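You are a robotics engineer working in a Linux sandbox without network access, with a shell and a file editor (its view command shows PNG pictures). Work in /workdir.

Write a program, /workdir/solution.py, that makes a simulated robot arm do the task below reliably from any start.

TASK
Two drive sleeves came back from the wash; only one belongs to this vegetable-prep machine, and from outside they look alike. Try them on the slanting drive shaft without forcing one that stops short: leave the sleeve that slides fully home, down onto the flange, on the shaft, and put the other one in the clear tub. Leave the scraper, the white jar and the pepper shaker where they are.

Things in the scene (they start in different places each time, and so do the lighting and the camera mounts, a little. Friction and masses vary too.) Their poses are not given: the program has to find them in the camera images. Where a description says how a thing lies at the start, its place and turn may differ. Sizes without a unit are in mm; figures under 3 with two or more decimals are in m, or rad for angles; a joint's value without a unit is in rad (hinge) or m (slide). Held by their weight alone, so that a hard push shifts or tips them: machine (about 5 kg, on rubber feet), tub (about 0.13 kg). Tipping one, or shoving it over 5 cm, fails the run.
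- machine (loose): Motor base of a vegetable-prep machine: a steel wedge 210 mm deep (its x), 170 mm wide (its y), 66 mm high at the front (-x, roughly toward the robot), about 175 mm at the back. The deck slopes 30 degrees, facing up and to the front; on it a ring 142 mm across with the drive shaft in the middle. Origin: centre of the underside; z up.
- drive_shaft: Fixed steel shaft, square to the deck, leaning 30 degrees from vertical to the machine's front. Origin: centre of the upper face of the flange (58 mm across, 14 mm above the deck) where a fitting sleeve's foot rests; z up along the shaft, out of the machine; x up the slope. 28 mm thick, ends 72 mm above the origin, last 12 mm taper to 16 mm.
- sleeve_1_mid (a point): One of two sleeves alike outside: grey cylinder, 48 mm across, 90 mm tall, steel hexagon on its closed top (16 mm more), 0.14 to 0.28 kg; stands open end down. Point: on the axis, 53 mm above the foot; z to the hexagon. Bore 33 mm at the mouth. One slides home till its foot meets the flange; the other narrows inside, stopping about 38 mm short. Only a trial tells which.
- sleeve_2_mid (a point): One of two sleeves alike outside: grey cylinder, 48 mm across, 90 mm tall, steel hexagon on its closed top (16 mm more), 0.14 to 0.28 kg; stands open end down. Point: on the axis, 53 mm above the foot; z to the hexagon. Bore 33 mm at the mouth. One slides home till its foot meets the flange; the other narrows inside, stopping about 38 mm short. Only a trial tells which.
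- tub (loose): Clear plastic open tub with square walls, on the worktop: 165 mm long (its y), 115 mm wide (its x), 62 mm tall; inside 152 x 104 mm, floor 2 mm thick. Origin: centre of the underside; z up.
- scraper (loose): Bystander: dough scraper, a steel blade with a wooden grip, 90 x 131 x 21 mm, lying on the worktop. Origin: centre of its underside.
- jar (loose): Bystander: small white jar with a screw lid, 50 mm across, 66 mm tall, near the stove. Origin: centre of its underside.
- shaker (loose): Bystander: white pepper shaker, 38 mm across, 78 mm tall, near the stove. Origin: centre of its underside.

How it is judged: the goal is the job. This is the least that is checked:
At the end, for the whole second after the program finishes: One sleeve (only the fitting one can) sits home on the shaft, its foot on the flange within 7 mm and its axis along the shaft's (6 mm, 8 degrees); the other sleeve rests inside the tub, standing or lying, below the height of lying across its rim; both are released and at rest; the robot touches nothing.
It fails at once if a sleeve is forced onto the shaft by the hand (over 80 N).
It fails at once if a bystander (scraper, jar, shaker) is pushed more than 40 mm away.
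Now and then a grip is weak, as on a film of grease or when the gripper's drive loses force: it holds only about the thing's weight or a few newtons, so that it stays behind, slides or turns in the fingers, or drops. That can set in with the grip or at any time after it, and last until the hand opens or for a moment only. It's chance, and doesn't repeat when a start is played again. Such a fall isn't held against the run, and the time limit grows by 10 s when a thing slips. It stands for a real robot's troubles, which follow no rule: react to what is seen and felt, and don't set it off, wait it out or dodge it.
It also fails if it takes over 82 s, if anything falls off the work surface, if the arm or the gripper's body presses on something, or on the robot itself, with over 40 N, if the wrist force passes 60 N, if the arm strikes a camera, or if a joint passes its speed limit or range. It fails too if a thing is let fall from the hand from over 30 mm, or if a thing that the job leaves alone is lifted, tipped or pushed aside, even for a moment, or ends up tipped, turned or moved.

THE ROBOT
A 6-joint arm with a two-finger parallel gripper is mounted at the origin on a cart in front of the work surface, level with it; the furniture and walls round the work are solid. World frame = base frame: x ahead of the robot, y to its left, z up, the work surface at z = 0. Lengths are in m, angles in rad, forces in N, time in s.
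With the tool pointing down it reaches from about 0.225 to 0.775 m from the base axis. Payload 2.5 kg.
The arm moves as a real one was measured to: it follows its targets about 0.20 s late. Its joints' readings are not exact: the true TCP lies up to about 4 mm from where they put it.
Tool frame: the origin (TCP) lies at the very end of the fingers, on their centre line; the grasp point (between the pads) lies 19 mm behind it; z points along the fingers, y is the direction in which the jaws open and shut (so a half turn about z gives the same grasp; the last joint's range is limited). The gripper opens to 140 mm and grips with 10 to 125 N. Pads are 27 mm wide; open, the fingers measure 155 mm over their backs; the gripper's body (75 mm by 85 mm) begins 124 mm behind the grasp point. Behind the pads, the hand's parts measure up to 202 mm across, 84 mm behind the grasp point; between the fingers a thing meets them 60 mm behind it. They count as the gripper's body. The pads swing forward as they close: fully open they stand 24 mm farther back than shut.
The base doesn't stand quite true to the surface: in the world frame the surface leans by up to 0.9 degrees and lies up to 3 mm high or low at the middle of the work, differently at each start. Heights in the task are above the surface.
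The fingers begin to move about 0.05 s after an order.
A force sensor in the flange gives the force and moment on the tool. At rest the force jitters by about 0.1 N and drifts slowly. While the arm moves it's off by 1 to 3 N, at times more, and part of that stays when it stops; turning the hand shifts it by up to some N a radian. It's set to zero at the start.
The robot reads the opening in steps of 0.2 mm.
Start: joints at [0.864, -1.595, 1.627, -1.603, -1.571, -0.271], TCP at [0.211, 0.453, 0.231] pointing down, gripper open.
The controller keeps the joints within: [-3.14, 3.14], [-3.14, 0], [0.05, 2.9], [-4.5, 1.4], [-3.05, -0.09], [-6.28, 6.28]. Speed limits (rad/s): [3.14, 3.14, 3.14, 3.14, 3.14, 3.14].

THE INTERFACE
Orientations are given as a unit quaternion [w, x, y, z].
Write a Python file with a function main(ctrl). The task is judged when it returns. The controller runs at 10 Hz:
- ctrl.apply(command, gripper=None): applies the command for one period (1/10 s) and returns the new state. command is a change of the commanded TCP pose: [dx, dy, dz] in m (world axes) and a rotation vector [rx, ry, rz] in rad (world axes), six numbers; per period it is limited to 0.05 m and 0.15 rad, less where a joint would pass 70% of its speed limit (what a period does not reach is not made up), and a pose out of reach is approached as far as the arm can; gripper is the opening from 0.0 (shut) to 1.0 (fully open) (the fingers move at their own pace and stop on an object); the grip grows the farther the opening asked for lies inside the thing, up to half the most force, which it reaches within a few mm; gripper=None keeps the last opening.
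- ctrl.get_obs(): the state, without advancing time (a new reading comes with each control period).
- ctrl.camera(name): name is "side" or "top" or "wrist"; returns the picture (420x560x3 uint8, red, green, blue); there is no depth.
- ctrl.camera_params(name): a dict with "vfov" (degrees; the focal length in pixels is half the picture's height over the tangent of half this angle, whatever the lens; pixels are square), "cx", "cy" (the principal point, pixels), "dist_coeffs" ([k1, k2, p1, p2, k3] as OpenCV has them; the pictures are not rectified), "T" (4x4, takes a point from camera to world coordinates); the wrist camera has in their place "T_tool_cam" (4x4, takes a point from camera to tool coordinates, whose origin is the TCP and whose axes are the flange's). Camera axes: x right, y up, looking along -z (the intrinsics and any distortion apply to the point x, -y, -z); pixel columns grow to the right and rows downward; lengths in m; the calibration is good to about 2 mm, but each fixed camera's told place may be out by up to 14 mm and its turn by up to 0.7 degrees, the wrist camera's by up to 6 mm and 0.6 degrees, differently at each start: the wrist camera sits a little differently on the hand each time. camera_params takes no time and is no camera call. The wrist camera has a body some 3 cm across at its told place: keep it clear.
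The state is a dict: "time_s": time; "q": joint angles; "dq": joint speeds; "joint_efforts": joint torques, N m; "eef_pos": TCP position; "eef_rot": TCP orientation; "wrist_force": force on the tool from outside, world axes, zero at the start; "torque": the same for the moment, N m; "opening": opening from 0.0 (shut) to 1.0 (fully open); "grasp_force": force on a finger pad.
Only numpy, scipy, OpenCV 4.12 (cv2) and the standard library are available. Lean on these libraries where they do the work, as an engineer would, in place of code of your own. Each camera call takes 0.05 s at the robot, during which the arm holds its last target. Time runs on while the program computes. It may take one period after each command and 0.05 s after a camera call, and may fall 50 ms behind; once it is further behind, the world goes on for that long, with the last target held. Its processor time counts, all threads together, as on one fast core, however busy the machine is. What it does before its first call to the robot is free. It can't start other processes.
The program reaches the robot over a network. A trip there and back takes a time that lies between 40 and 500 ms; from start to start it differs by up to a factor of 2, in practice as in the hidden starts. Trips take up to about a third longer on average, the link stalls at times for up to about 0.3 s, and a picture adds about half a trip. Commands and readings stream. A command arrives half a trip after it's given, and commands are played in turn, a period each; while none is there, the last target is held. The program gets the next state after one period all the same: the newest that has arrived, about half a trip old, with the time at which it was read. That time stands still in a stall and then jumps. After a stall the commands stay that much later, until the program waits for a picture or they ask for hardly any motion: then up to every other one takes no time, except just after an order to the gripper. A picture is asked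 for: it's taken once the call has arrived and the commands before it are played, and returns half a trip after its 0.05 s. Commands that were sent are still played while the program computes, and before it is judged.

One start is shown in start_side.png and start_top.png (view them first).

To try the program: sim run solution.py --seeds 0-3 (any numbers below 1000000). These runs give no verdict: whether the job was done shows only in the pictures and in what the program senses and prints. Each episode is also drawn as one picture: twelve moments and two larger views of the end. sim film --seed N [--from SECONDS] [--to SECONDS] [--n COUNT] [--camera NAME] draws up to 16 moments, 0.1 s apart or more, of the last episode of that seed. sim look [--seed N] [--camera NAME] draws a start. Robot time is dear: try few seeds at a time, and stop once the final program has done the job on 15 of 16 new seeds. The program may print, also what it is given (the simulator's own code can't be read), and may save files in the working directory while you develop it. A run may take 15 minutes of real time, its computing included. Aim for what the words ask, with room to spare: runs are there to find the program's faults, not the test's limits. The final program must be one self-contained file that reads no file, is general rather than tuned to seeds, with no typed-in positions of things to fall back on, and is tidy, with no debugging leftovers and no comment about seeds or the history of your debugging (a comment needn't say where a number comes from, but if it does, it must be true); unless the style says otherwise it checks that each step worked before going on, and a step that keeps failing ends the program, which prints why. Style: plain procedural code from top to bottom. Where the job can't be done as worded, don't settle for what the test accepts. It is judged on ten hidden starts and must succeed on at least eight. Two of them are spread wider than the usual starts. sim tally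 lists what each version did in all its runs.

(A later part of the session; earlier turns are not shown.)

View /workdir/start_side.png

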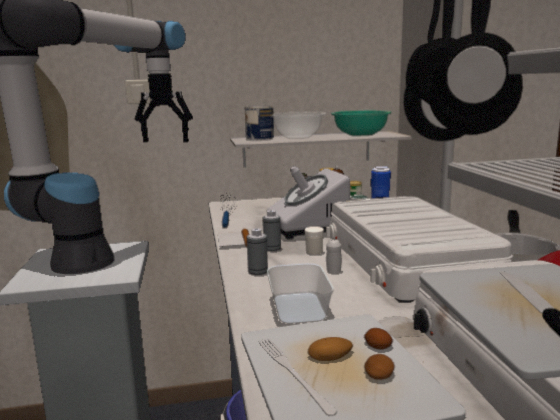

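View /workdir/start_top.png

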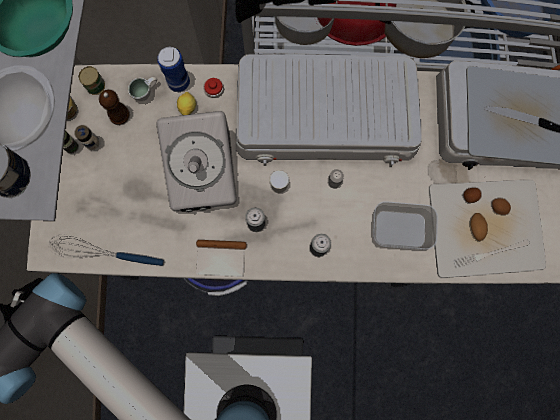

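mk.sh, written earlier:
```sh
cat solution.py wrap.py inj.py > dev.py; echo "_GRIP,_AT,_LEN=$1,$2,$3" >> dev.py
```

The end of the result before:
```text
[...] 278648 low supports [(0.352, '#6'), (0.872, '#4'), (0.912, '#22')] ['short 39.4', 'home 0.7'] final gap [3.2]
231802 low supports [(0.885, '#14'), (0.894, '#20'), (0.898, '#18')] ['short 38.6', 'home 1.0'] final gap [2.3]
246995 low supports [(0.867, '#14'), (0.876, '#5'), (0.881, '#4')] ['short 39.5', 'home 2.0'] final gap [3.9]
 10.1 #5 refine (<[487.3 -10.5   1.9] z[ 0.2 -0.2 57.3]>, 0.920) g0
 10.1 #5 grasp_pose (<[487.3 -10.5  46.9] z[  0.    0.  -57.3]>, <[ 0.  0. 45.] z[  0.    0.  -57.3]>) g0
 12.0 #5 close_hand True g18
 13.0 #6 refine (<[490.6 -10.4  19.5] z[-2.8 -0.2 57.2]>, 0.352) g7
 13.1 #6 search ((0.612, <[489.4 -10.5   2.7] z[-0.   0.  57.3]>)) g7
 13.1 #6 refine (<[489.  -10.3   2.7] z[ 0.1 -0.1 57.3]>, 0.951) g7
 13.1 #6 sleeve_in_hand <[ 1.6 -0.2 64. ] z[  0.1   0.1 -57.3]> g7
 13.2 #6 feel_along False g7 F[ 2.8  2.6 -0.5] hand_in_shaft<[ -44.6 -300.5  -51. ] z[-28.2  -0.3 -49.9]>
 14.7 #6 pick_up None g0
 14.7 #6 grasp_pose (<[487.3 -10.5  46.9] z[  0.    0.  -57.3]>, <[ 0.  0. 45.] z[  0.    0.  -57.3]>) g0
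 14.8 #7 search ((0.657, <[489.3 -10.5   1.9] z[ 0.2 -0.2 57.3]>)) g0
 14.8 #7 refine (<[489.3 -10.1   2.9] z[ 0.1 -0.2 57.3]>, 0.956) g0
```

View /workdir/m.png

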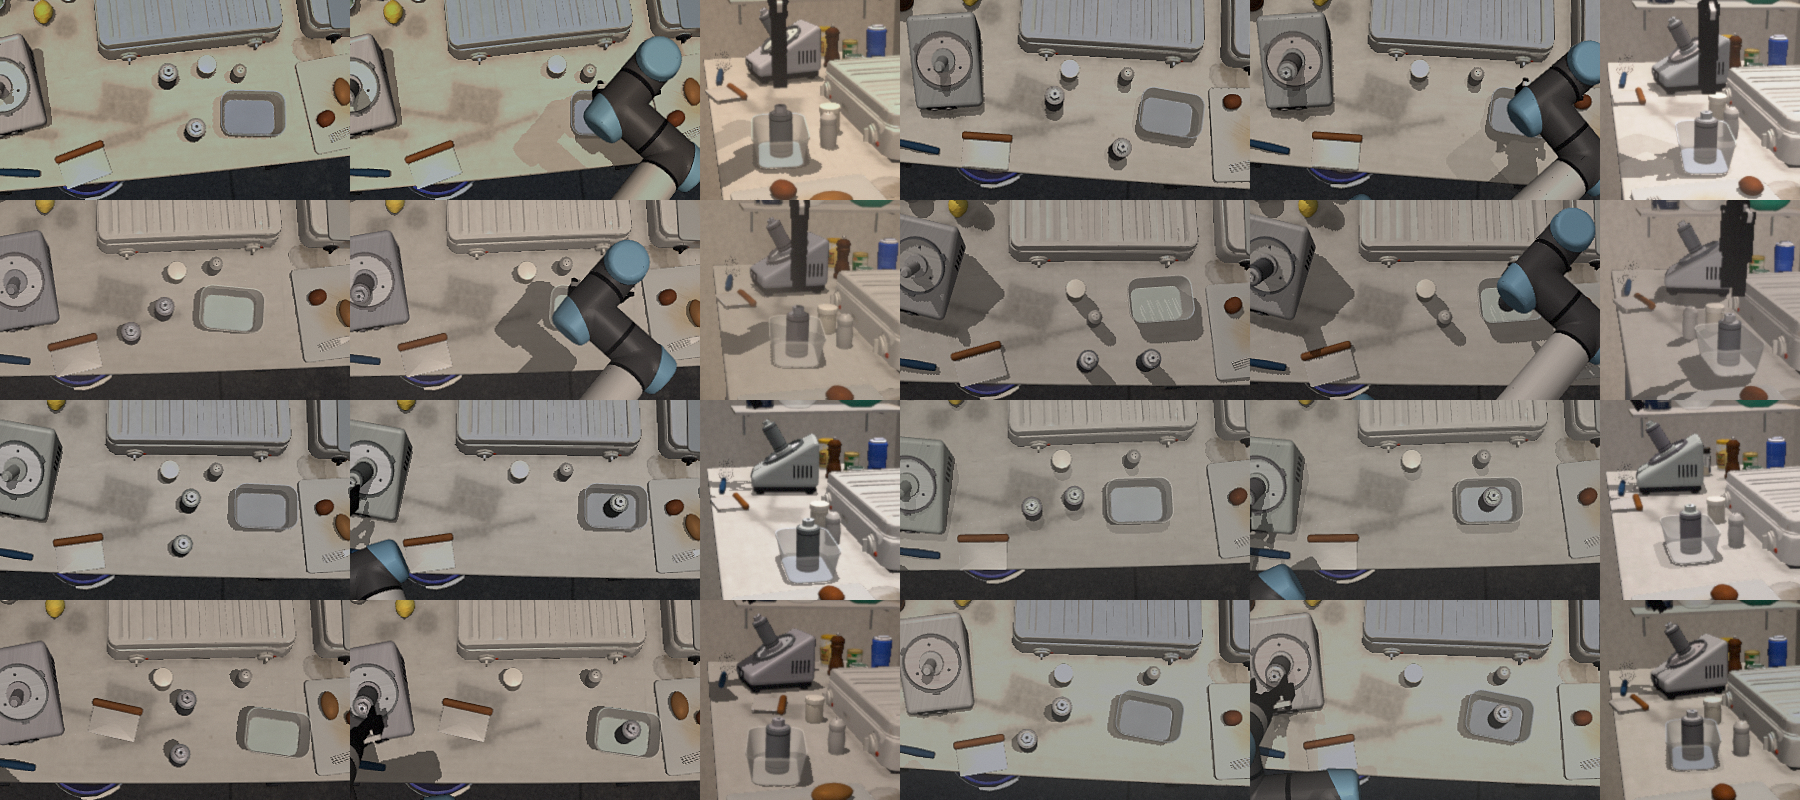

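```bash
cd /workdir; sed -n 1,345p solution.py
```

```bash
cd /workdir; sed -n 346,700p solution.py
```

```bash
cd /workdir; sed -n '701,$p' solution.py; cat inj.py mk.sh
```

```text
"""Try two drive sleeves on a slanting shaft; leave the one that fits, put the other in the tub.

Things are found by matching their outlines to the pictures: roughly with the top camera, exactly
with the wrist camera, which is first calibrated on the fingers. Poses are 4x4 matrices, lengths
are in m and angles in rad. A sleeve's origin is the centre of its foot, with z to the hexagon.
"""
import cv2
import numpy as np
from scipy.ndimage import maximum_filter, uniform_filter1d
from scipy.optimize import least_squares
from scipy.spatial.transform import Rotation, Slerp

SLEEVE_RADIUS = 0.0239
SLEEVE_LENGTH = 0.090
SHAFT_LENGTH = 0.072
SHAFT_LEAN = np.radians(30)
FLANGE_HEIGHT = 0.134       # above the worktop
SHORT_GAP = 0.038           # between the flange and the foot of the wrong sleeve
GAP_TOLERANCE = 0.007       # of a measured gap

FULL_WIDTH = 0.140          # openings of the hand
CLEAR_WIDTH = 0.061
GRIP_WIDTH = 0.0472
GRIP_FORCE = 18.0           # N; light, so that a blocked sleeve slides before it is forced
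GRIP_STIFFNESS = 12000.0    # N per m that the opening is asked to lie inside the sleeve

TOUCH_FORCE = 6.0           # N; counts as contact
BUMP_FORCE = 25.0           # N; ends a free move
TOUCH_LEAD = 0.002          # most that the target may run ahead of the hand near a contact
FREE_SPEED = 0.38
CARRY_SPEED = 0.28
TURN_SPEED = 1.1
HOVER = 0.105               # the hand stops this far before a grasp to look
MAX_ATTEMPTS = 5            # grasps of one sleeve

# How far off a first guess of a sleeve's pose may be: along its x, y, z and about them.
STANDING_SLACK = [0.003, 0.003, 0.004, 0.005, 0.005, 1e-4]
LYING_SLACK = [0.005, 0.005, 0.005, 0.1, 0.05, 1e-4]
HELD_SLACK = [0.003, 0.001, 0.004, 0.01, 0.05, 1e-4]

WORK_AREA = (0.28, 0.76, -0.60, 0.50)   # x and y limits of the search, about the arm's reach
CANVAS = (640, 480)                     # size of a rectified picture
FLIP = np.diag([1.0, -1.0, -1.0, 1.0])  # half a turn about x


# ---------------------------------------------------------------- poses

def pose(rotation, position):
    matrix = np.eye(4)
    matrix[:3, :3] = rotation.as_matrix()
    matrix[:3, 3] = position
    return matrix


def shift(x=0.0, y=0.0, z=0.0):
    matrix = np.eye(4)
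    matrix[:3, 3] = x, y, z
    return matrix


def turn(axis, angle):
    return pose(Rotation.from_euler(axis, angle), 0)


def transform(matrix, points):
    return points @ matrix[:3, :3].T + matrix[:3, 3]


def relative(frame, other):
    return np.linalg.inv(frame) @ other


def heading(matrix):
    """Turn about the vertical, taken from the y axis, which stays level when the thing leans."""
    return np.arctan2(-matrix[0, 1], matrix[1, 1])


def middle(sleeve_pose):
    return transform(sleeve_pose, np.array([0, 0, 0.053]))


def is_lying(sleeve_pose):
    return abs(sleeve_pose[2, 2]) < 0.7


def grid(x, y, z, spacing):
    """Offsets of shape (nx, ny, nz, 3) over three (low, high) ranges."""
    axes = [np.arange(low, high + spacing / 2, spacing) for low, high in (x, y, z)]
    return np.stack(np.meshgrid(*axes, indexing="ij"), axis=-1)


def square(half, spacing):
    return grid((-half, half), (-half, half), (0, 0), spacing)


# A sleeve's pose when it lies along x with its middle over the origin.
LYING = shift(-0.053, 0, SLEEVE_RADIUS) @ turn("y", np.pi / 2)


# ---------------------------------------------------------------- outlines
# An outline has one row per edge point: position, tangent, and which side is the brighter one
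# (+1 to the right of the tangent, which is outside a circle seen from +z; -1 left; 0 either).

def segment(start, end, count, bright):
    start, end = np.array(start, float), np.array(end, float)
    points = start + np.linspace(0.1, 0.9, count)[:, None] * (end - start)
    tangent = (end - start) / np.linalg.norm(end - start)
    return np.c_[points, np.tile(tangent, (count, 1)), np.full(count, bright)]


def arc(radius, z, angles, bright):
    cos, sin, one = np.cos(angles), np.sin(angles), np.ones(len(angles))
    return np.c_[radius * cos, radius * sin, z * one, -sin, cos, 0 * one, bright * one]


def circle(radius, z, count, bright):
    return arc(radius, z, np.linspace(0, 2 * np.pi, count, endpoint=False), bright)


def placed(matrix, edges):
    return np.c_[transform(matrix, edges[:, :3]), edges[:, 3:6] @ matrix[:3, :3].T, edges[:, 6]]


def rounded_box(half_x, half_y, radius, z, bright):
    x, y = half_x - radius, half_y - radius
    sides = np.vstack([segment((half_x, -y, z), (half_x, y, z), 7, bright),
                       segment((x, half_y, z), (-x, half_y, z), 5, bright)])
    corners = arc(radius, z, np.radians([25, 65, 115, 155]), bright)
    corners[:, :2] += np.sign(corners[:, :2]) * [x, y]
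    half = np.vstack([sides, corners])
    return np.vstack([half, placed(turn("z", np.pi), half)])


SCREWS = np.vstack([placed(turn("z", angle) @ shift(x=0.045), circle(0.0035, -0.0115, 10, 1))
                    for angle in np.radians([0, 120, 240])])
RING = np.vstack([circle(0.072, -0.003, 24, 1), circle(0.064, -0.006, 32, -1), SCREWS[::2]])
SCREWS_AND_TIP = np.vstack([SCREWS, circle(0.008, SHAFT_LENGTH, 16, -1)])
TUB = np.vstack([rounded_box(0.0555, 0.0803, 0.0285, 0.062, 1),
                 rounded_box(0.0443, 0.0657, 0.0207, 0.002, -1)])
SLEEVE_FACE = np.vstack([circle(0.0187, 0.091, 18, -1), circle(0.0039, 0.106, 14, 1)])
SLEEVE_TOP = np.vstack([circle(0.0243, 0.088, 16, 1), SLEEVE_FACE])
STOVE_KNOBS = [shift(-0.147, 0.16), shift(-0.147, -0.16)]
STOVE = np.vstack([rounded_box(0.122, 0.231, 0.025, 0.1, 0)]
                  + [placed(knob, circle(0.019, 0.064, 10, 0)) for knob in STOVE_KNOBS])
JAR = circle(0.024, 0.065, 24, -1)
SHAKER = np.vstack([circle(0.019, 0.064, 20, 0), circle(0.013, 0.074, 10, -1)])


def sleeve_outline(eye):
    """The edges of a sleeve that can be seen from `eye`, a point in the sleeve's frame."""
    distance = max(np.hypot(eye[0], eye[1]), 1.01 * SLEEVE_RADIUS)
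    half = np.arccos(SLEEVE_RADIUS / distance)
    near = np.linspace(-0.85, 0.85, 11) * half
    end_on = eye[2] > SLEEVE_LENGTH + distance
    if end_on:
        edges = [circle(0.0234, 0.089, 24, 0), SLEEVE_FACE]
    else:
        edges = [arc(0.0234, 0.0895, near, 0), segment((0, -0.012, 0.106), (0, 0.012, 0.106), 6, 0)]
        edges += [segment((0, y, 0.093), (0, y, 0.106), 6, 0) for y in (-0.0122, 0.0122)]
    if distance > 1.5 * SLEEVE_RADIUS:
        x, y = SLEEVE_RADIUS * np.cos(half), SLEEVE_RADIUS * np.sin(half)
        edges += [segment((x, -y, 0.088), (x, -y, 0), 12, 1), segment((x, y, 0), (x, y, 0.088), 12, 1),
                  arc(SLEEVE_RADIUS, 0.001, near if eye[2] > 0 else near + np.pi, 1)]
        for z in (0.0792,) if end_on else (0.0792, 0.0135):      # dark grooves, at least 2 pixels wide
            spread = max(0.0009, 0.002 * (distance ** 2 + (eye[2] - z) ** 2) / (distance - 0.02))
            edges += [arc(0.0235, z + spread, near, -1), arc(0.0235, z - spread, near, 1)]
    return placed(turn("z", np.arctan2(eye[1], eye[0])), np.vstack(edges))


def fingertip(width):
    """Where the fingers end along the tool's z: they swing back as they open."""
    return -0.024 * (width / FULL_WIDTH) ** 2.3


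def finger_outline(width):
    tip, edges = fingertip(width), []
    for side in (1, -1):
        inner, outer = side * width / 2, side * (width / 2 + 0.0067)
        corners = [(0.013, outer, tip - 0.03), (0.013, outer, tip), (0.013, inner, tip),
                   (-0.013, inner, tip), (-0.013, inner, tip - 0.03)]
        edges += [segment(a, b, 10, side) for a, b in zip(corners, corners[1:])]
    return np.vstack(edges)


# ---------------------------------------------------------------- pictures

def make_view(picture, params, camera_pose):
    """A rectified grey picture with its pinhole model and a mask of the usable pixels.

    Everything sought is grey or white, so strongly coloured clutter is masked out.
    """
    height, width = picture.shape[:2]
    focal = height / 2 / np.tan(np.radians(params["vfov"]) / 2)
    lens = np.array([[focal, 0, params["cx"]], [0, focal, params["cy"]], [0, 0, 1]])
    pinhole = np.array([[focal, 0, CANVAS[0] / 2], [0, focal, CANVAS[1] / 2], [0, 0, 1]])
    u, v = cv2.initUndistortRectifyMap(lens, np.asarray(params["dist_coeffs"], float), None,
                                       pinhole, CANVAS, cv2.CV_32FC1)
    grey = cv2.transform(picture.astype(np.float32), np.full((1, 3), 1 / 3))
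    colourful = cv2.inRange(cv2.cvtColor(picture, cv2.COLOR_RGB2HSV), (0, 160, 45), (180, 255, 255))
    colourful = cv2.dilate(cv2.medianBlur(colourful, 5), np.ones((5, 5), np.uint8))
    return {"grey": cv2.remap(grey, u, v, cv2.INTER_LINEAR, borderMode=cv2.BORDER_REPLICATE),
            "usable": cv2.remap(np.float32(colourful[1:-1, 1:-1] == 0), u - 1, v - 1, cv2.INTER_NEAREST),
            "projection": pinhole @ np.linalg.inv(camera_pose @ FLIP)[:3],
            "eye": camera_pose[:3, 3]}


def project(view, points):
    rays = points @ view["projection"][:, :3].T + view["projection"][:, 3]
    return rays[..., :2] / rays[..., 2:]


def sample(image, pixels):
    return cv2.remap(image, np.float32(pixels), None, cv2.INTER_LINEAR)


def mask_out(view, points):
    hull = cv2.convexHull(np.int32(project(view, points)))
    cv2.fillConvexPoly(view["usable"], hull, 0)


def mask_fingers(view, hand, width):
    tip, inner = fingertip(width), width / 2
    for side in (1, -1):
        for half, thickness, front, back in ((0.0145, 0.008, 0.001, -0.065), (0.016, 0.028, -0.045, -0.12)):
            corners = [(x, side * y, tip + z) for x in (-half, half) for y in (inner, inner + thickness)
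                       for z in (front, back)]
            mask_out(view, transform(hand, np.array(corners)))


def visible_edges(view, outline, where):
    """The outline in the thing's own frame; some outlines depend on the viewpoint."""
    return outline(transform(np.linalg.inv(where), view["eye"])) if callable(outline) else outline


def trace(view, edges):
    """Pixels of the edge points, and unit normals pointing to the right of the tangents."""
    pixels = project(view, edges[:, :3])
    along = project(view, edges[:, :3] + 1e-4 * edges[:, 3:6]) - pixels
    along /= np.linalg.norm(along, axis=1, keepdims=True) + 1e-12
    return pixels, np.c_[-along[:, 1], along[:, 0]]


def edge_field(view, blur):
    """Per pixel: the brightness gradient, saturated so shadow hardly matters, and the mask."""
    level = np.log(cv2.GaussianBlur(view["grey"], (0, 0), blur) + 20)
    dx, dy = cv2.Sobel(level, -1, 1, 0, scale=1 / 8), cv2.Sobel(level, -1, 0, 1, scale=1 / 8)
    weight = view["usable"] / (cv2.magnitude(dx, dy) + 0.032 / blur)
    return cv2.merge([dx * weight, dy * weight, view["usable"]])


def match_map(view, field, edges, offsets):
    """For each offset of the edges: their summed agreement with the picture, and how many show."""
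    matrix = view["projection"]
    flat = offsets.reshape(-1, 3)
    normals = np.float32(trace(view, placed(shift(*flat.mean(0)), edges))[1])
    points = np.float32(edges[:, :3] @ matrix[:, :3].T + matrix[:, 3])
    moves = np.float32(matrix[:, :3] @ flat.T)
    depth = points[:, 2:] + moves[2]
    u, v = [((points[:, i, None] + moves[i]) / depth).reshape(len(edges) * len(offsets), -1) for i in (0, 1)]
    dx, dy, shown = [part.reshape(len(edges), -1) for part in cv2.split(cv2.remap(field, u, v, cv2.INTER_LINEAR))]
    across = dx * normals[:, :1] + dy * normals[:, 1:]
    along = dy * normals[:, :1] - dx * normals[:, 1:]
    bright = np.float32(edges[:, 6:])
    agreement = np.where(bright == 0, abs(across), across * bright) - 0.5 * abs(along)
    return agreement.sum(0).reshape(offsets.shape[:3]), shown.sum(0).reshape(offsets.shape[:3])


def search(views, outline, poses, offsets, blur=0.8, count=1, avoid=()):
    """The best (score, pose) pairs among the poses shifted by the offsets, off `avoid`'s (pose, radius)."""
    fields = [edge_field(view, blur) for view in views]
    centre = shift(*offsets.reshape(-1, 3).mean(0))
    scores = []
    for base in poses:
        total, shown = 0, 0
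        for view, field in zip(views, fields):
            edges = placed(base, visible_edges(view, outline, centre @ base))
            agreement, seen = match_map(view, field, edges, offsets)
            if len(views) > 1:      # the views needn't agree to the last cell
                agreement = 0.2 * agreement + 0.8 * maximum_filter(agreement, 3)
            total, shown = total + agreement, shown + seen
        scores.append((total / np.maximum(shown, 0.9 * len(edges) * max(len(views) - 1, 1))).ravel())
    scores = np.array(scores)
    places = np.array(poses)[:, None, :2, 3] + offsets.reshape(-1, 3)[:, :2]
    found = []
    for _ in range(count):
        for other, radius in [*avoid, *[(where, 0.04) for _, where in found]]:
            scores[np.linalg.norm(places - other[:2, 3], axis=2) < radius] = -1
        i, k = np.unravel_index(scores.argmax(), scores.shape)
        found.append((scores[i, k], shift(*offsets.reshape(-1, 3)[k]) @ poses[i]))
    return found


def nearest_edges(view, edges, reach):
    """For each edge point, the likeliest brightness step within `reach` pixels along its normal."""
    pixels, normals = trace(view, edges)
    steps = np.arange(-reach - 1, reach + 1.1, 0.5)
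    profile = sample(view["grey"], pixels[:, None] + steps[:, None] * normals[:, None])
    slope = profile[:, 2:] - profile[:, :-2]
    slope = np.where(edges[:, 6:] == 0, abs(slope), slope * edges[:, 6:])
    contrast = (slope / (profile[:, 1:-1] + 20))[:, 1:-1]
    before, here, after, steps = slope[:, :-2], slope[:, 1:-1], slope[:, 2:], steps[2:-2]
    is_peak = (here >= after) & (here > before) & (contrast > 0.025)
    merit = is_peak * np.minimum(contrast, 0.25) * np.exp(-0.5 * (steps / reach) ** 2)
    exact = steps + 0.25 * (before - after) / np.minimum(before - 2 * here + after, -1e-6)
    offset = exact[np.arange(len(edges)), merit.argmax(1)]
    shown = sample(view["usable"], pixels[None])[0] > 0.99
    return pixels + offset[:, None] * normals, normals, shown & (merit.max(1) > 0), shown


def refine(views, outline, guess, slack, reaches=(5, 3, 2), pivot=(0, 0, 0)):
    """Fit the outline to the pictures; returns the pose and the share of its edges that were met.

    `slack` is how far off the guess is likely to be: along its x, y, z and about them, round `pivot`.
    """
    frame, back, slack = guess @ shift(*pivot), shift(*-np.array(pivot)), np.array(slack)

    def moved(change):
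        return frame @ pose(Rotation.from_rotvec((change * slack)[3:]), (change * slack)[:3]) @ back

    def misses(change, matches):
        where = moved(change)
        parts = [((project(view, transform(where, points)) - pixels) * normals).sum(1)
                 for view, points, pixels, normals in matches]
        return np.concatenate(parts + [0.5 * change])

    change = np.zeros(6)
    for reach in reaches:
        matches, shown_count, full_count = [], 0, 0
        for view in views:
            edges = visible_edges(view, outline, moved(change))
            pixels, normals, met, shown = nearest_edges(view, placed(moved(change), edges), reach)
            matches.append((view, edges[met, :3], pixels[met], normals[met]))
            shown_count, full_count = shown_count + shown.sum(), len(edges)
        result = least_squares(misses, change, args=(matches,), loss="cauchy",
                               f_scale=max(0.5, reach / 3), max_nfev=8)
        change = result.x
    return moved(change), (abs(result.fun[:-6]) < 1.2).sum() / max(shown_count, 0.5 * full_count)


# ---------------------------------------------------------------- the arm

def hand_pose(arm):
    state = arm["ctrl"].get_obs()
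    return pose(Rotation.from_quat(state["eef_rot"], scalar_first=True), state["eef_pos"])
```

```text

def step(arm, target=None, width=None):
    """One control period toward a hand pose and an opening; None keeps the last one."""
    last = arm["target"]
    arm["target"] = last if target is None else target
    spin = Rotation.from_matrix(arm["target"][:3, :3] @ last[:3, :3].T).as_rotvec()
    return arm["ctrl"].apply(np.r_[arm["target"][:3, 3] - last[:3, 3], spin],
                             None if width is None else width / FULL_WIDTH)


def has_dropped(arm):
    """True if the pads, having gripped, no longer press on anything."""
    return arm["gripping"] and arm["ctrl"].get_obs()["grasp_force"] < 0.05


def smooth_path(waypoints, speed):
    """One pose per period along the waypoints, with the corners and both ends rounded."""
    positions = np.array(waypoints)[:, :3, 3]
    rotations = Rotation.from_matrix(np.array(waypoints)[:, :3, :3])
    durations = np.maximum(np.linalg.norm(np.diff(positions, axis=0), axis=1) / speed,
                           (rotations[1:] * rotations[:-1].inv()).magnitude() / TURN_SPEED)
    times = np.r_[0, np.cumsum(durations + 1e-3)]
    window = 5 if times[-1] > 0.4 else 3
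    ticks = np.clip(np.arange(1 - window // 2, 10 * times[-1] + window // 2 + 1) / 10, 0, times[-1])
    positions = np.column_stack([np.interp(ticks, times, column) for column in positions.T])
    positions = uniform_filter1d(positions, window, axis=0, mode="nearest")
    matrices = uniform_filter1d(Slerp(times, rotations)(ticks).as_matrix(), window, axis=0, mode="nearest")
    return [pose(*pair) for pair in zip(Rotation.from_matrix(matrices), positions)]


def move(arm, waypoints, speed, width=None):
    """Go through the waypoints and wait for the hand to arrive. False after a bump or a drop."""
    goal = waypoints[-1]
    rest = np.array(arm["ctrl"].get_obs()["wrist_force"])
    for _ in range(3):
        path = smooth_path([arm["target"], *waypoints], speed)
        for index, target in enumerate(path + [goal] * 15):
            state = step(arm, target, width if index == 0 else None)
            if np.linalg.norm(state["wrist_force"] - rest) > BUMP_FORCE:
                back = relative(hand_pose(arm), path[max(min(index, len(path)) - 6, 0)])
                for target in smooth_path([arm["target"], hand_pose(arm) @ back], FREE_SPEED):
                    step(arm, target)
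                return False
            if has_dropped(arm):
                return False
            miss = relative(goal, hand_pose(arm))
            if (index >= len(path) - 1 and np.linalg.norm(miss[:3, 3]) < 0.0015
                    and Rotation.from_matrix(miss[:3, :3]).magnitude() < 0.008):
                return True
        arm["target"], waypoints = hand_pose(arm), [goal]   # the controller cut some commands short
    raise RuntimeError(f"the arm can't reach {np.round(goal[:3, 3], 3)}")


def travel(arm, scene, goal, speed, width=None):
    """Rise, cross just above the things on the worktop and higher over the machine, and come down."""
    start = arm["target"]
    shares = np.linspace(0, 1, 21)
    track = np.linspace(start[:3, 3], goal[:3, 3], len(shares))
    distances = np.linalg.norm(track[:, :2] - scene["shaft"][:2, 3], axis=1)
    track[:, 2] = np.maximum(np.interp(distances, [0.2, 0.28], [0.28, 0.185]), track[:, 2])
    rotations = Rotation.from_matrix([start[:3, :3], goal[:3, :3]])
    headings = (np.array([heading(start), heading(goal)]) + 2.1) % (2 * np.pi) - 2.1
    if np.ptp(headings) > 2.6:      # turn by way of the middle heading, or the last joint would wind up
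        rotations = Rotation.from_matrix([start[:3, :3], (turn("z", headings.mean()) @ FLIP)[:3, :3], goal[:3, :3]])
    turns = Slerp(np.linspace(0, 1, len(rotations)), rotations)(shares)
    route = [pose(*pair) for pair in zip(turns, track)]
    if not move(arm, route + [goal], speed, width) and not has_dropped(arm):
        raise RuntimeError("the hand bumped into something on its way")


def feel_along(arm, direction, clear, distance):
    """Advance until a touch or for `distance`, slowly after the first `clear`; True on a touch.

    The target never runs far ahead of the measured hand, which bounds the force however late the
    readings are. The hand gives way to sideways forces.
    """
    start, aside, asked = arm["target"], np.zeros(3), 0.0
    state = step(arm)
    rest = np.array(state["wrist_force"])
    for _ in range(120):
        gone = (state["eef_pos"] - start[:3, 3]) @ direction
        force = state["wrist_force"] - rest
        push = -force @ direction
        sideways = force + push * direction
        if np.linalg.norm(sideways) > 3.5:
            aside += np.clip(2e-5 * sideways, -0.0004, 0.0004)
        if push > TOUCH_FORCE:
            step(arm, shift(*aside + (gone - 0.0008) * direction) @ start)
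            step(arm)
            return True
        if gone > distance - 0.001 or has_dropped(arm):
            break
        lead = TOUCH_LEAD + np.clip(clear - gone, 0, 0.008)
        asked = min(gone + lead, asked + 0.003, distance)
        state = step(arm, shift(*aside + asked * direction) @ start)
    return False


def open_hand(arm):
    arm["gripping"] = False
    state = step(arm, width=CLEAR_WIDTH)
    for _ in range(20):
        if state["opening"] * FULL_WIDTH > CLEAR_WIDTH - 0.004:
            return
        state = step(arm)
    raise RuntimeError("the hand doesn't open")


def close_hand(arm):
    """Grip a sleeve with about GRIP_FORCE. False if there is nothing that wide between the pads."""
    width = GRIP_WIDTH
    for _ in range(3):
        states = [step(arm, width=width)] + [step(arm) for _ in range(3)]
        while len(states) < 15 and (states[-1]["opening"] * FULL_WIDTH > width + 0.004
                                    or abs(states[-1]["opening"] - states[-2]["opening"]) > 0.003
                                    or states[-1]["time_s"] == states[-2]["time_s"]):
            states.append(step(arm))
        lacking = GRIP_FORCE - states[-1]["grasp_force"]
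        if abs(lacking) < 5:
            break
        width -= lacking / GRIP_STIFFNESS
    arm["gripping"] = states[-1]["grasp_force"] > 5
    return arm["gripping"]


def let_go(arm):
    open_hand(arm)
    if not move(arm, [arm["target"] @ shift(z=-HOVER)], 0.2):
        raise RuntimeError("the hand caught on something while backing off")


def look(arm):
    """A wrist picture, without the pixels that the fingers cover."""
    picture = arm["ctrl"].camera("wrist")
    hand = hand_pose(arm)
    view = make_view(picture, arm["lens"], hand @ arm["mount"])
    mask_fingers(view, hand, arm["ctrl"].get_obs()["opening"] * FULL_WIDTH)
    return view


def look_from_top(ctrl):
    params = ctrl.camera_params("top")
    return make_view(ctrl.camera("top"), params, np.array(params["T"]))


def look_down_on(arm, scene, x, y):
    """A wide view of the worktop, with (x, y) in the part of the picture that is clear of the hand."""
    travel(arm, scene, shift(x - 0.125, y, 0.40) @ turn("y", -0.31) @ FLIP, FREE_SPEED, FULL_WIDTH)
    return look(arm)


def calibrate_wrist_camera(arm):
    """Correct the camera's told mount so that the fingers appear where they are."""
    told = np.array(arm["lens"]["T_tool_cam"])
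    view = make_view(arm["ctrl"].camera("wrist"), arm["lens"], told)
    fingers = finger_outline(arm["ctrl"].get_obs()["opening"] * FULL_WIDTH)
    (_, guess), = search([view], fingers, [np.eye(4)], square(0.012, 0.0007), blur=1.5)
    seen, support = refine([view], fingers, guess, [0.004] * 3 + [0.005] * 3, pivot=told[:3, 3])
    if support < 0.6:
        raise RuntimeError("the fingers can't be made out in the wrist picture")
    arm["mount"] = relative(seen, told)


# ---------------------------------------------------------------- finding things

def shaft_poses(centre, yaws):
    return [shift(*centre) @ turn("z", yaw) @ turn("y", -SHAFT_LEAN) for yaw in yaws]


def find_shaft(arm, top):
    """The shaft's pose: roughly from the top camera, then from the wrist, looking along it."""
    area = grid(WORK_AREA[:2], WORK_AREA[2:], (0, 0), 0.005)
    (_, shaft), = search([top], RING, shaft_poses((0, 0, FLANGE_HEIGHT), np.radians([-24, -8, 8, 24])), area)
    route = [shift(z=0.06) @ arm["target"]]
    for _ in range(3):
        if not move(arm, route + [shaft @ shift(-0.01, 0, 0.16) @ FLIP], FREE_SPEED):
            raise RuntimeError("the hand bumped into something on its way to the machine")
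        route = []
        calibrate_wrist_camera(arm)
        view = look(arm)
        (_, guess), = search([view], RING, shaft_poses(shaft[:3, 3], [heading(shaft)]), square(0.05, 0.002), 1.5)
        yaws = heading(shaft) + np.radians(np.arange(-30, 31, 2.5))
        (_, guess), = search([view], SCREWS_AND_TIP, shaft_poses(guess[:3, 3], yaws),
                             grid((-0.007, 0.007), (-0.007, 0.007), (-0.009, 0.009), 0.001), 1.2)
        shaft, support = refine([view], SCREWS_AND_TIP, guess, [0.004, 0.004, 0.006, 0.012, 0.008, 0.02], (3, 2))
        if support > 0.75:
            return shaft
    raise RuntimeError("the drive shaft wasn't found")


def find_sleeves_and_tub(views, shaft, area, spacing):
    tub_poses = [turn("z", yaw) for yaw in np.radians(np.arange(-45, 46, 7.5))]
    (_, tub), = search(views, TUB, tub_poses, grid(*area, (0, 0), 0.006), blur=0.0024 / spacing)
    sleeves = search(views, SLEEVE_TOP, [np.eye(4)], grid(*area, (0, 0), 0.002), count=2,
                     avoid=[(shaft, 0.11), (tub, 0.07)])
    return [where for _, where in sleeves], tub


def survey(arm, scene):
    """Find the sleeves, the tub and the clutter from the wrist, with the top picture to aim it."""
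    shaft = scene["shaft"]
    sleeves, tub = find_sleeves_and_tub([scene["top"]], shaft, (WORK_AREA[:2], WORK_AREA[2:]), 0.0025)
    places = np.array([where[:2, 3] for where in [*sleeves, tub]])
    x, y = np.median(places[:, 0]), np.median(places[:, 1])
    views = []
    for spots in ([(0, 0.12), (0, -0.12)], [(-0.06, -0.25), (-0.06, 0.25)]):
        views += [look_down_on(arm, scene, np.clip(x, 0.48, 0.54) + dx, y + dy) for dx, dy in spots]
        area = (WORK_AREA[:2], (max(y - 0.42, WORK_AREA[2]), y + 0.42))
        sleeves, tub = find_sleeves_and_tub(views, shaft, area, 0.0012)
        fits = [refine(views, sleeve_outline, where, STANDING_SLACK, (3, 2)) for where in sleeves]
        fits.append(refine(views, TUB, tub, [0.005, 0.005, 0.003, 1e-4, 1e-4, 0.06]))
        if min(support for _, support in fits) > 0.5:
            break
    else:
        raise RuntimeError("two sleeves and the tub weren't found")
    scene["sleeves"] = [{"pose": where, "spot": where, "fits": None, "done": False, "attempts": 0}
                        for where, _ in fits[:2]]
    scene["tub"] = fits[2][0]
    scene["clutter"] = find_clutter(scene, views, area)


def find_clutter(scene, views, area):
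    """What the fingers have to keep clear of besides the job's own things: rows of x, y, radius, height."""
    top, sleeves = scene["top"], [sleeve["pose"] for sleeve in scene["sleeves"]]
    tops = np.vstack([placed(where, SLEEVE_TOP) for where in sleeves])
    (_, error), = search([top], tops, [np.eye(4)], square(0.04, 0.001))
    top["projection"] = top["projection"] @ error       # the sleeves show how far this camera is out

    views = [*views, top]
    taken = [(scene["shaft"], 0.11), (scene["tub"], 0.07)] + [(where, 0.042) for where in sleeves]
    offsets = grid(*area, (0, 0), 0.0025)
    (_, jar), = search(views, JAR, [np.eye(4)], offsets, 1.0, avoid=taken)
    (_, shaker), *alike = search(views, SHAKER, [np.eye(4)], offsets, 1.0, count=3, avoid=taken + [(jar, 0.042)])
    rows = [(*jar[:2, 3], 0.025, 0.066), (*shaker[:2, 3], 0.019, 0.078)]
    rows += [(*where[:2, 3], 0.012, 0.078) for _, where in alike]

    behind = grid((WORK_AREA[0], WORK_AREA[1] + 0.2), WORK_AREA[2:], (0, 0), 0.004)
    (_, stove), = search(views, STOVE, [np.eye(4)], behind, 1.0)
    rows += box_rows(stove, 0.133, 0.239, 0.1) + [(*(stove @ knob)[:2, 3], 0.021, 0.075) for knob in STOVE_KNOBS]

    places = grid(WORK_AREA[:2], WORK_AREA[2:], (0.02, 0.02), 0.006)[:, :, 0]
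    coloured = sample(top["usable"], project(top, places)) == 0
    return rows + [(x, y, 0.0, 0.04) for x, y, _ in places[coloured]]


def box_rows(centre, half_x, half_y, height):
    """Points round an upright box, as rows of x, y, radius, height."""
    corners = np.array([(1, 1), (-1, 1), (-1, -1), (1, -1), (1, 1)]) * [half_x, half_y]
    points = np.linspace(corners[:-1], corners[1:], 30).reshape(-1, 2)
    level = shift(*centre[:3, 3]) @ turn("z", heading(centre))
    return [(x, y, 0.0, height) for x, y, _ in transform(level, np.pad(points, ((0, 0), (0, 1))))]


def sleeve_on_shaft(view, shaft):
    """The pose of the sleeve that sits on the shaft, or None."""
    poses = [shaft @ shift(z=z) for z in np.arange(-0.004, SHAFT_LENGTH, 0.004)]
    (_, guess), = search([view], sleeve_outline, poses, square(0.003, 0.001), 1.2)
    where, support = refine([view], sleeve_outline, guess, [0.002, 0.002, 0.004, 0.03, 0.03, 1e-4], (3, 2))
    return where if support > 0.55 else None


def fit_lying(views, guess):
    """Fit a lying sleeve, tried both ways round; returns its pose and the share of its edges met."""
    centre = guess @ shift(z=0.045)
    fits = []
    for way in (np.eye(4), turn("x", np.pi)):
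        poses = [centre @ way @ turn("x", angle) @ shift(z=-0.045) for angle in np.radians(np.arange(-9, 10, 3))]
        (_, start), = search(views, sleeve_outline, poses, square(0.018, 0.0015), 1.2)
        fits.append(refine(views, sleeve_outline, start, LYING_SLACK, (4, 3, 2), (0, 0, 0.045)))
    return max(fits, key=lambda fit: fit[1])


def sleeve_near(views, point, half):
    """The pose of a sleeve that stands or lies within `half` of the point, or None."""
    centre = shift(point[0], point[1])
    (_, guess), = search(views, SLEEVE_TOP, [centre], square(half, 0.0015), 1.2)
    where, support = refine(views, sleeve_outline, guess, STANDING_SLACK, (4, 3, 2))
    if support < 0.7:
        poses = [centre @ turn("z", yaw) @ LYING for yaw in np.radians(np.arange(0, 360, 12))]
        (_, guess), = search(views, sleeve_outline, poses, square(half, 0.004), 2.5)
        where, support = max((where, support), fit_lying(views, guess), key=lambda fit: fit[1])
    return where if support > 0.55 else None


def sleeve_at(view, expected):
    """The pose of a sleeve that should be about where it was, or None."""
    (_, guess), = search([view], sleeve_outline, [expected], square(0.015, 0.001), 1.2)
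    slack = [0.002, 0.003, 0.003, 0.05, 0.01, 1e-4] if is_lying(expected) else STANDING_SLACK
    where, support = refine([view], sleeve_outline, guess, slack, (4, 3, 2), (0, 0, 0.045))
    return where if support > 0.65 else sleeve_near([view], middle(expected), 0.05)


def sleeve_in_hand(arm, view, expected):
    """The sleeve's pose in the tool frame, or None if it isn't between the pads."""
    if has_dropped(arm):
        return None
    hand = hand_pose(arm)
    where, support = refine([view], sleeve_outline, hand @ expected, HELD_SLACK, (4, 2), (0, 0, 0.07))
    if support < 0.7:
        top = hand @ expected @ shift(z=SLEEVE_LENGTH)
        poses = [top @ turn("y", pitch) @ shift(z=-SLEEVE_LENGTH) for pitch in np.radians(np.arange(-48, 49, 6))]
        offsets = grid((-0.04, 0.04), (0, 0), (-0.025, 0.055), 0.002) @ hand[:3, :3].T
        (_, guess), = search([view], sleeve_outline, poses, offsets, 2.5)
        other = refine([view], sleeve_outline, guess, HELD_SLACK, (7, 4, 2), (0, 0, 0.07))
        where, support = max((where, support), other, key=lambda fit: fit[1])
    held = relative(hand, where)
    axis = transform(held, np.outer(np.linspace(0, SLEEVE_LENGTH, 19), [0, 0, 1]))
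    between_pads = np.any((abs(axis[:, 0]) < 0.0135) & (axis[:, 2] < -0.003))
    return held if support > 0.45 and between_pads else None


def find_dropped(arm, scene, sleeve):
    """Go back to where the arm stood for the first top picture, and look at what has changed."""
    open_hand(arm)
    travel(arm, scene, arm["start"], FREE_SPEED, FULL_WIDTH)
    before, after = scene["top"], look_from_top(arm["ctrl"])
    darker = np.log((before["grey"] + 20) / (after["grey"] + 20))
    darker = cv2.GaussianBlur(darker - np.median(darker), (0, 0), 5)
    places = grid(WORK_AREA[:2], WORK_AREA[2:], (0.03, 0.03), 0.005)[:, :, 0]
    change = sample(darker, project(before, places))
    other = other_sleeve(scene, sleeve)
    change[np.linalg.norm((places - middle(other["pose"]))[..., :2], axis=2) < 0.045] = 0
    for _ in range(3):
        best = np.unravel_index(change.argmax(), change.shape)
        point = places[best] if change[best] > 0.08 else middle(sleeve["spot"])
        change[np.linalg.norm(places - point, axis=2) < 0.08] = 0
        if np.linalg.norm((point - middle(scene["shaft"]))[:2]) < 0.08:
            travel(arm, scene, scene["shaft"] @ shift(z=0.19) @ FLIP, FREE_SPEED)
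            where = sleeve_on_shaft(look(arm), scene["shaft"])
        else:
            views = []
            for dy in (0.05, -0.05):
                travel(arm, scene, shift(point[0] - 0.04, point[1] + dy, 0.285) @ turn("y", -0.2) @ FLIP, FREE_SPEED)
                views.append(look(arm))
            where = sleeve_near(views, point, 0.05)
        if where is not None and np.linalg.norm(middle(where) - middle(other["pose"])) > 0.03:
            return where
    raise RuntimeError("the sleeve that fell can't be found")


# ---------------------------------------------------------------- handling a sleeve

END_GRASP = shift(z=0.045) @ FLIP   # a sleeve gripped from its top, in the tool frame
SIDE_DEPTH = 0.013                  # how far the fingers reach past the axis of a lying sleeve


def other_sleeve(scene, sleeve):
    return next(entry for entry in scene["sleeves"] if entry is not sleeve)


def is_side_grasp(held):
    return abs(held[2, 2]) < 0.5


def gap_on_shaft(scene, sleeve_pose):
```

```text
    """How far the sleeve's foot is from the flange; None if the sleeve isn't on the shaft."""
    x, y, z = relative(scene["shaft"], sleeve_pose)[:3, 3]
    return z if np.hypot(x, y) < 0.012 and -0.01 < z < SHAFT_LENGTH else None


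def is_in_tub(scene, sleeve_pose):
    x, y, z = transform(np.linalg.inv(scene["tub"]), middle(sleeve_pose))
    return abs(x) < 0.04 and abs(y) < 0.064 and z < 0.07


def obstacles(scene, sleeve):
    """Everything that stands near the worktop besides this sleeve, as rows of x, y, radius, height."""
    rows = scene["clutter"] + box_rows(scene["tub"], 0.058, 0.083, 0.062)
    rows += box_rows(scene["shaft"] @ shift(x=0.02), 0.11, 0.087, 0.175)
    for z in (0.02, 0.045, 0.07):
        x, y, height = transform(other_sleeve(scene, sleeve)["pose"], np.array([0, 0, z]))
        rows.append((x, y, SLEEVE_RADIUS, height + SLEEVE_RADIUS))
    return np.array(rows)


def finger_room(hand, things):
    """The least distance from the open fingers of a hand that points down to the things, up to 22 mm."""
    things = things[things[:, 3] > hand[2, 3]]
    local = abs((things[:, :2] - hand[:2, 3]) @ hand[:2, :2])
    thickness = np.interp(things[:, 3] - hand[2, 3], [0.045, 0.058, 0.08], [0.0075, 0.018, 0.032])
    outside = np.c_[local[:, 0] - 0.015, local[:, 1] - CLEAR_WIDTH / 2 - thickness]
    distances = np.linalg.norm(np.maximum(outside, 0), axis=1) + np.minimum(outside.max(1), 0)
    return min((distances - things[:, 2]).min(), 0.022)


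def grasp_pose(scene, sleeve):
    """The hand's pose for taking the sleeve, and the sleeve's pose in the tool frame then."""
    where = sleeve["pose"]
    if gap_on_shaft(scene, where) is not None:
        lean = np.cross(scene["shaft"][:3, 2], where[:3, 2])
        aligned = pose(Rotation.from_rotvec(lean) * Rotation.from_matrix(scene["shaft"][:3, :3]), where[:3, 3])
        return aligned @ np.linalg.inv(END_GRASP), END_GRASP
    options = []    # hand, sleeve in the tool frame, and a small penalty for straying from the usual
    if is_lying(where):
        yaw, slope = np.arctan2(where[1, 2], where[0, 2]), np.arcsin(where[2, 2])
        for z in np.arange(0.02, 0.076, 0.005):
            on_axis = transform(where, np.array([0, 0, z]))
            hand = shift(*on_axis) @ turn("z", yaw) @ FLIP @ shift(z=SIDE_DEPTH)
            held = shift(z=-SIDE_DEPTH) @ turn("y", slope - np.pi / 2) @ FLIP @ shift(z=-z)
            options.append((hand, held, 0.2 * abs(z - 0.05)))
    else:
        for yaw in np.radians(np.arange(-90, 91, 5)):
            hand = shift(*where[:3, 3]) @ turn("z", yaw) @ np.linalg.inv(END_GRASP)
            options.append((hand, END_GRASP, 0.004 * abs(yaw)))
    things = obstacles(scene, sleeve)
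    hand, held, _ = max(options, key=lambda option: finger_room(option[0], things) - option[2])
    if finger_room(hand, things) < -0.004:
        raise RuntimeError("there is no room for the fingers beside a sleeve")
    return hand, held


def has_slipped(held, before):
    return np.linalg.norm(middle(held) - middle(before)) > 0.006 or held[:3, 2] @ before[:3, 2] < np.cos(0.12)


def reach_down(arm, hand, careful):
    """Bring the open fingers round a sleeve; if `careful`, by feel at the end. False if they met something."""
    if not careful:
        return move(arm, [hand @ shift(z=-0.085), hand], 0.13)
    return (move(arm, [hand @ shift(z=-0.095), hand @ shift(z=-0.02)], 0.06)
            and not feel_along(arm, hand[:3, 2], 0.002, 0.02))


def pick_up(arm, scene, sleeve):
    """Take the sleeve and lift it a little; returns its pose in the tool frame.

    On a failure the hand is left open and clear, and None is returned.
    """
    hand, _ = grasp_pose(scene, sleeve)
    if np.linalg.norm(relative(hand @ shift(z=-HOVER), arm["target"]) - np.eye(4)) > 0.03:
        travel(arm, scene, hand @ shift(z=-HOVER), FREE_SPEED, CLEAR_WIDTH)
    view, before = look(arm), sleeve["pose"]
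    if gap_on_shaft(scene, before) is not None:
        where = sleeve["pose"] = sleeve_on_shaft(view, scene["shaft"])
    else:
        where = sleeve["pose"] = sleeve_at(view, before)
    if where is None or np.linalg.norm(middle(where) - middle(before)) > 0.02 or where[:3, 2] @ before[:3, 2] < 0.95:
        return None
    hand, expected = grasp_pose(scene, sleeve)
    if not reach_down(arm, hand, is_lying(where)):
        print("a finger met something beside the sleeve")
        fingers = transform(hand, np.array([(0, side * CLEAR_WIDTH / 2, 0) for side in (1, -1)]))
        scene["clutter"] += [(x, y, 0.002, z + 0.03) for x, y, z in fingers]
    elif close_hand(arm):
        move(arm, [hand @ shift(z=-0.02)], 0.1)
        held = sleeve_in_hand(arm, look(arm), expected)
        if held is not None and not has_slipped(held, expected):
            return held
        print("the sleeve didn't come up with the hand")
        if held is not None:
            lifted = max((hand_pose(arm) @ held - where)[:3, 3] @ -hand[:3, 2], 0)
            feel_along(arm, hand[:3, 2], lifted - 0.003, lifted)
    open_hand(arm)
    move(arm, [hand @ shift(z=-HOVER)], 0.2)
    return None


def bring(arm, scene, goal, held):
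    """Carry the sleeve to a pose; returns its pose in the tool frame there (None if lost) and the view."""
    travel(arm, scene, goal @ np.linalg.inv(held), CARRY_SPEED)
    view = look(arm)
    return sleeve_in_hand(arm, view, held), view


def set_down(arm, scene, spot, held):
    """Stand or lay the sleeve on a level spot and let go; returns its pose, or None if it is lost."""
    rest = spot @ turn("z", np.pi / 2) @ LYING if is_side_grasp(held) else spot
    held, _ = bring(arm, scene, shift(z=0.115) @ rest, held)
    if held is not None:
        route = [shift(z=z) @ rest @ np.linalg.inv(held) for z in (0.1, 0.02)]
        if not move(arm, route, 0.14) and not has_dropped(arm):
            raise RuntimeError("something is in the way where the sleeve was to be set down")
        held = sleeve_in_hand(arm, look(arm), held)
    if held is None:
        return None
    height = max((hand_pose(arm) @ held - rest)[2, 3], 0)
    feel_along(arm, np.array([0, 0, -1.0]), height - 0.007, height + 0.008)
    let_go(arm)
    return sleeve_at(look(arm), rest)


def line_up(arm, scene, held):
    """Bring the sleeve to the shaft's end, on its axis.

    Returns its pose in the tool frame (None if it is lost) and whether it is fit for a trial.
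    """
    roll = turn("z", np.radians(120) if is_side_grasp(held) else 0)     # such a hand has to come sideways
    now, view = bring(arm, scene, scene["shaft"] @ shift(z=SHAFT_LENGTH + 0.05) @ roll, held)
    if now is None or now[:3, 2] @ held[:3, 2] < np.cos(0.3):
        return now, False
    body = np.vstack([circle(0.026, z, 12, 0)[:, :3] for z in (0, 0.1)])
    mask_out(view, transform(hand_pose(arm) @ now, body))
    shaft, support = refine([view], SCREWS, scene["shaft"], [0.002, 0.002, 0.001, 0.002, 0.002, 0.003], (4, 2))
    if support > 0.75:
        scene["shaft"] = shaft
    arrived = move(arm, [scene["shaft"] @ shift(z=SHAFT_LENGTH + 0.006) @ roll @ np.linalg.inv(now)], 0.12)
    if arrived and not has_slipped(now, held):
        return now, True
    print("the sleeve has moved in the fingers")
    held, now = now, sleeve_in_hand(arm, look(arm), now)
    return now, arrived and now is not None and not has_slipped(now, held)


def slide_on(arm, scene, held):
    """Feed the sleeve down the shaft. Returns "home", "short", "slipped" or "jammed", and its pose in the hand."""
    down, stops, touches = -scene["shaft"][:3, 2], 0, 0
    gap, touched = relative(scene["shaft"], arm["target"] @ held)[2, 3], False
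    for _ in range(8):
        way = gap - (SHORT_GAP if gap > SHORT_GAP - 0.004 else 0)
        if touched:     # back off and feel again: a true stop comes twice, a snag gives way
            move(arm, [shift(*-0.002 * down) @ arm["target"]], 0.05)
            touched = feel_along(arm, down, 0, 0.01)
        else:
            touched = feel_along(arm, down, way - 0.004, way + 0.008)
        before, held = held, sleeve_in_hand(arm, look(arm), held)
        if held is None:
            return "slipped", None
        gap = relative(scene["shaft"], hand_pose(arm) @ held)[2, 3]
        at_flange, at_stop = gap < GAP_TOLERANCE, abs(gap - SHORT_GAP) < GAP_TOLERANCE
        if touched and at_flange:
            return "home", held
        if (at_flange or at_stop) and np.linalg.norm(middle(held) - middle(before)) > 0.005:
            return "slipped", held
        stops = stops + 1 if touched and at_stop else 0
        touches += touched
        if stops == 2:
            return "short", held
        if touches == 4:
            break
    return "jammed", held


def try_on(arm, scene, sleeve, held):
    """Try the held sleeve on the shaft. Returns its pose in the tool frame if the hand still has it."""
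    for _ in range(2):
        held, ready = line_up(arm, scene, held)
        if held is None:
            sleeve["pose"] = None
        if not ready:
            return held
        outcome, held = slide_on(arm, scene, held)
        print("trial:", outcome)
        if outcome in ("home", "slipped"):
            let_go(arm)
            sleeve["pose"] = sleeve_on_shaft(look(arm), scene["shaft"])
            return None
        if outcome == "short":
            sleeve["fits"] = False
        held = draw_off(arm, scene, sleeve, held)
        if held is None or outcome == "short":
            return held
    raise RuntimeError("the sleeve keeps jamming on the shaft")


def draw_off(arm, scene, sleeve, held):
    """Draw the sleeve off the shaft; returns its pose in the tool frame, or None if it stayed behind."""
    up = scene["shaft"][:3, 2]
    gap = relative(scene["shaft"], hand_pose(arm) @ held)[2, 3]
    for goal in (SHAFT_LENGTH - 0.014, SHAFT_LENGTH + 0.02):
        if goal < gap + 0.005:
            continue
        moved = move(arm, [shift(*(goal - gap) * up) @ arm["target"]], 0.08)
        now, gap = sleeve_in_hand(arm, look(arm), held), goal
        if not moved or now is None or has_slipped(now, held):
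            print("the sleeve stayed behind on the shaft")
            let_go(arm)
            sleeve["pose"] = sleeve_on_shaft(look(arm), scene["shaft"])
            return None
    return now


def judge(scene, sleeve):
    """Update what is known from where a released sleeve has come to rest."""
    other = other_sleeve(scene, sleeve)
    gap = gap_on_shaft(scene, sleeve["pose"])
    if gap is not None and gap < GAP_TOLERANCE:
        sleeve["fits"], sleeve["done"] = True, True
    elif gap is not None and abs(gap - SHORT_GAP) < GAP_TOLERANCE:
        sleeve["fits"] = False
    elif sleeve["fits"] is False and is_in_tub(scene, sleeve["pose"]):
        sleeve["done"] = True
    if sleeve["fits"]:
        other["fits"] = False
        other["done"] = is_in_tub(scene, other["pose"])
    if sleeve["fits"] is False and other["fits"] is False:
        raise RuntimeError("neither sleeve slides home")


def next_sleeve(scene):
    """A sleeve that blocks the shaft comes first, a lying one last, else the one nearer the shaft."""
    waiting = [sleeve for sleeve in scene["sleeves"] if not sleeve["done"]]
    return min(waiting, default=None, key=lambda sleeve: (
        gap_on_shaft(scene, sleeve["pose"]) is None, is_lying(sleeve["pose"]),
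        np.linalg.norm((sleeve["pose"] - scene["shaft"])[:2, 3])))


def sort_sleeves(arm, scene):
    """Try each sleeve and put it where it belongs; one that slips is found and taken up again."""
    while (sleeve := next_sleeve(scene)) is not None:
        sleeve["attempts"] += 1
        if sleeve["attempts"] > MAX_ATTEMPTS:
            raise RuntimeError(f"a sleeve still isn't in its place after {MAX_ATTEMPTS} attempts")
        on_shaft = gap_on_shaft(scene, sleeve["pose"]) is not None
        held = pick_up(arm, scene, sleeve)
        if held is not None and on_shaft:
            held = draw_off(arm, scene, sleeve, held)
        if held is not None and sleeve["fits"] is None:
            held = try_on(arm, scene, sleeve, held)
        if held is not None:
            spot = scene["tub"] @ shift(z=0.002) if sleeve["fits"] is False else sleeve["spot"]
            sleeve["pose"] = set_down(arm, scene, spot, held)
        if sleeve["pose"] is None:
            print("lost the sleeve; looking for it")
            sleeve["pose"] = find_dropped(arm, scene, sleeve)
        judge(scene, sleeve)


def main(ctrl):
    arm = {"ctrl": ctrl, "lens": ctrl.camera_params("wrist"), "gripping": False}
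    arm["start"] = arm["target"] = hand_pose(arm)
    try:
        scene = {"top": look_from_top(ctrl)}
        scene["shaft"] = find_shaft(arm, scene["top"])
        survey(arm, scene)
        sort_sleeves(arm, scene)
        print("done: one sleeve is home on the shaft, the other is in the tub")
    except RuntimeError as error:
        print("stopped:", error)

def _inject(P):
    st={'n':0,'k':None,'w':None}
    def hook(s,g):
        if g is not None and g*140<49:
            st['w']=g
            if st['k'] is None or st['k']>12: st['n']+=1; st['k']=0
        if st['k'] is not None: st['k']+=1
        if st['n']==_GRIP and st['k'] is not None:
            if st['k']==_AT: print('INJECT at',s.get_obs()['time_s'],s.get_obs()['eef_pos']*1000); return 49/140
            if st['k']==_AT+_LEN and g is None and s.get_obs()['opening']*140<52: return st['w']
        return g
    P.hook=hook
cat solution.py wrap.py inj.py > dev.py; echo "_GRIP,_AT,_LEN=$1,$2,$3" >> dev.py
```

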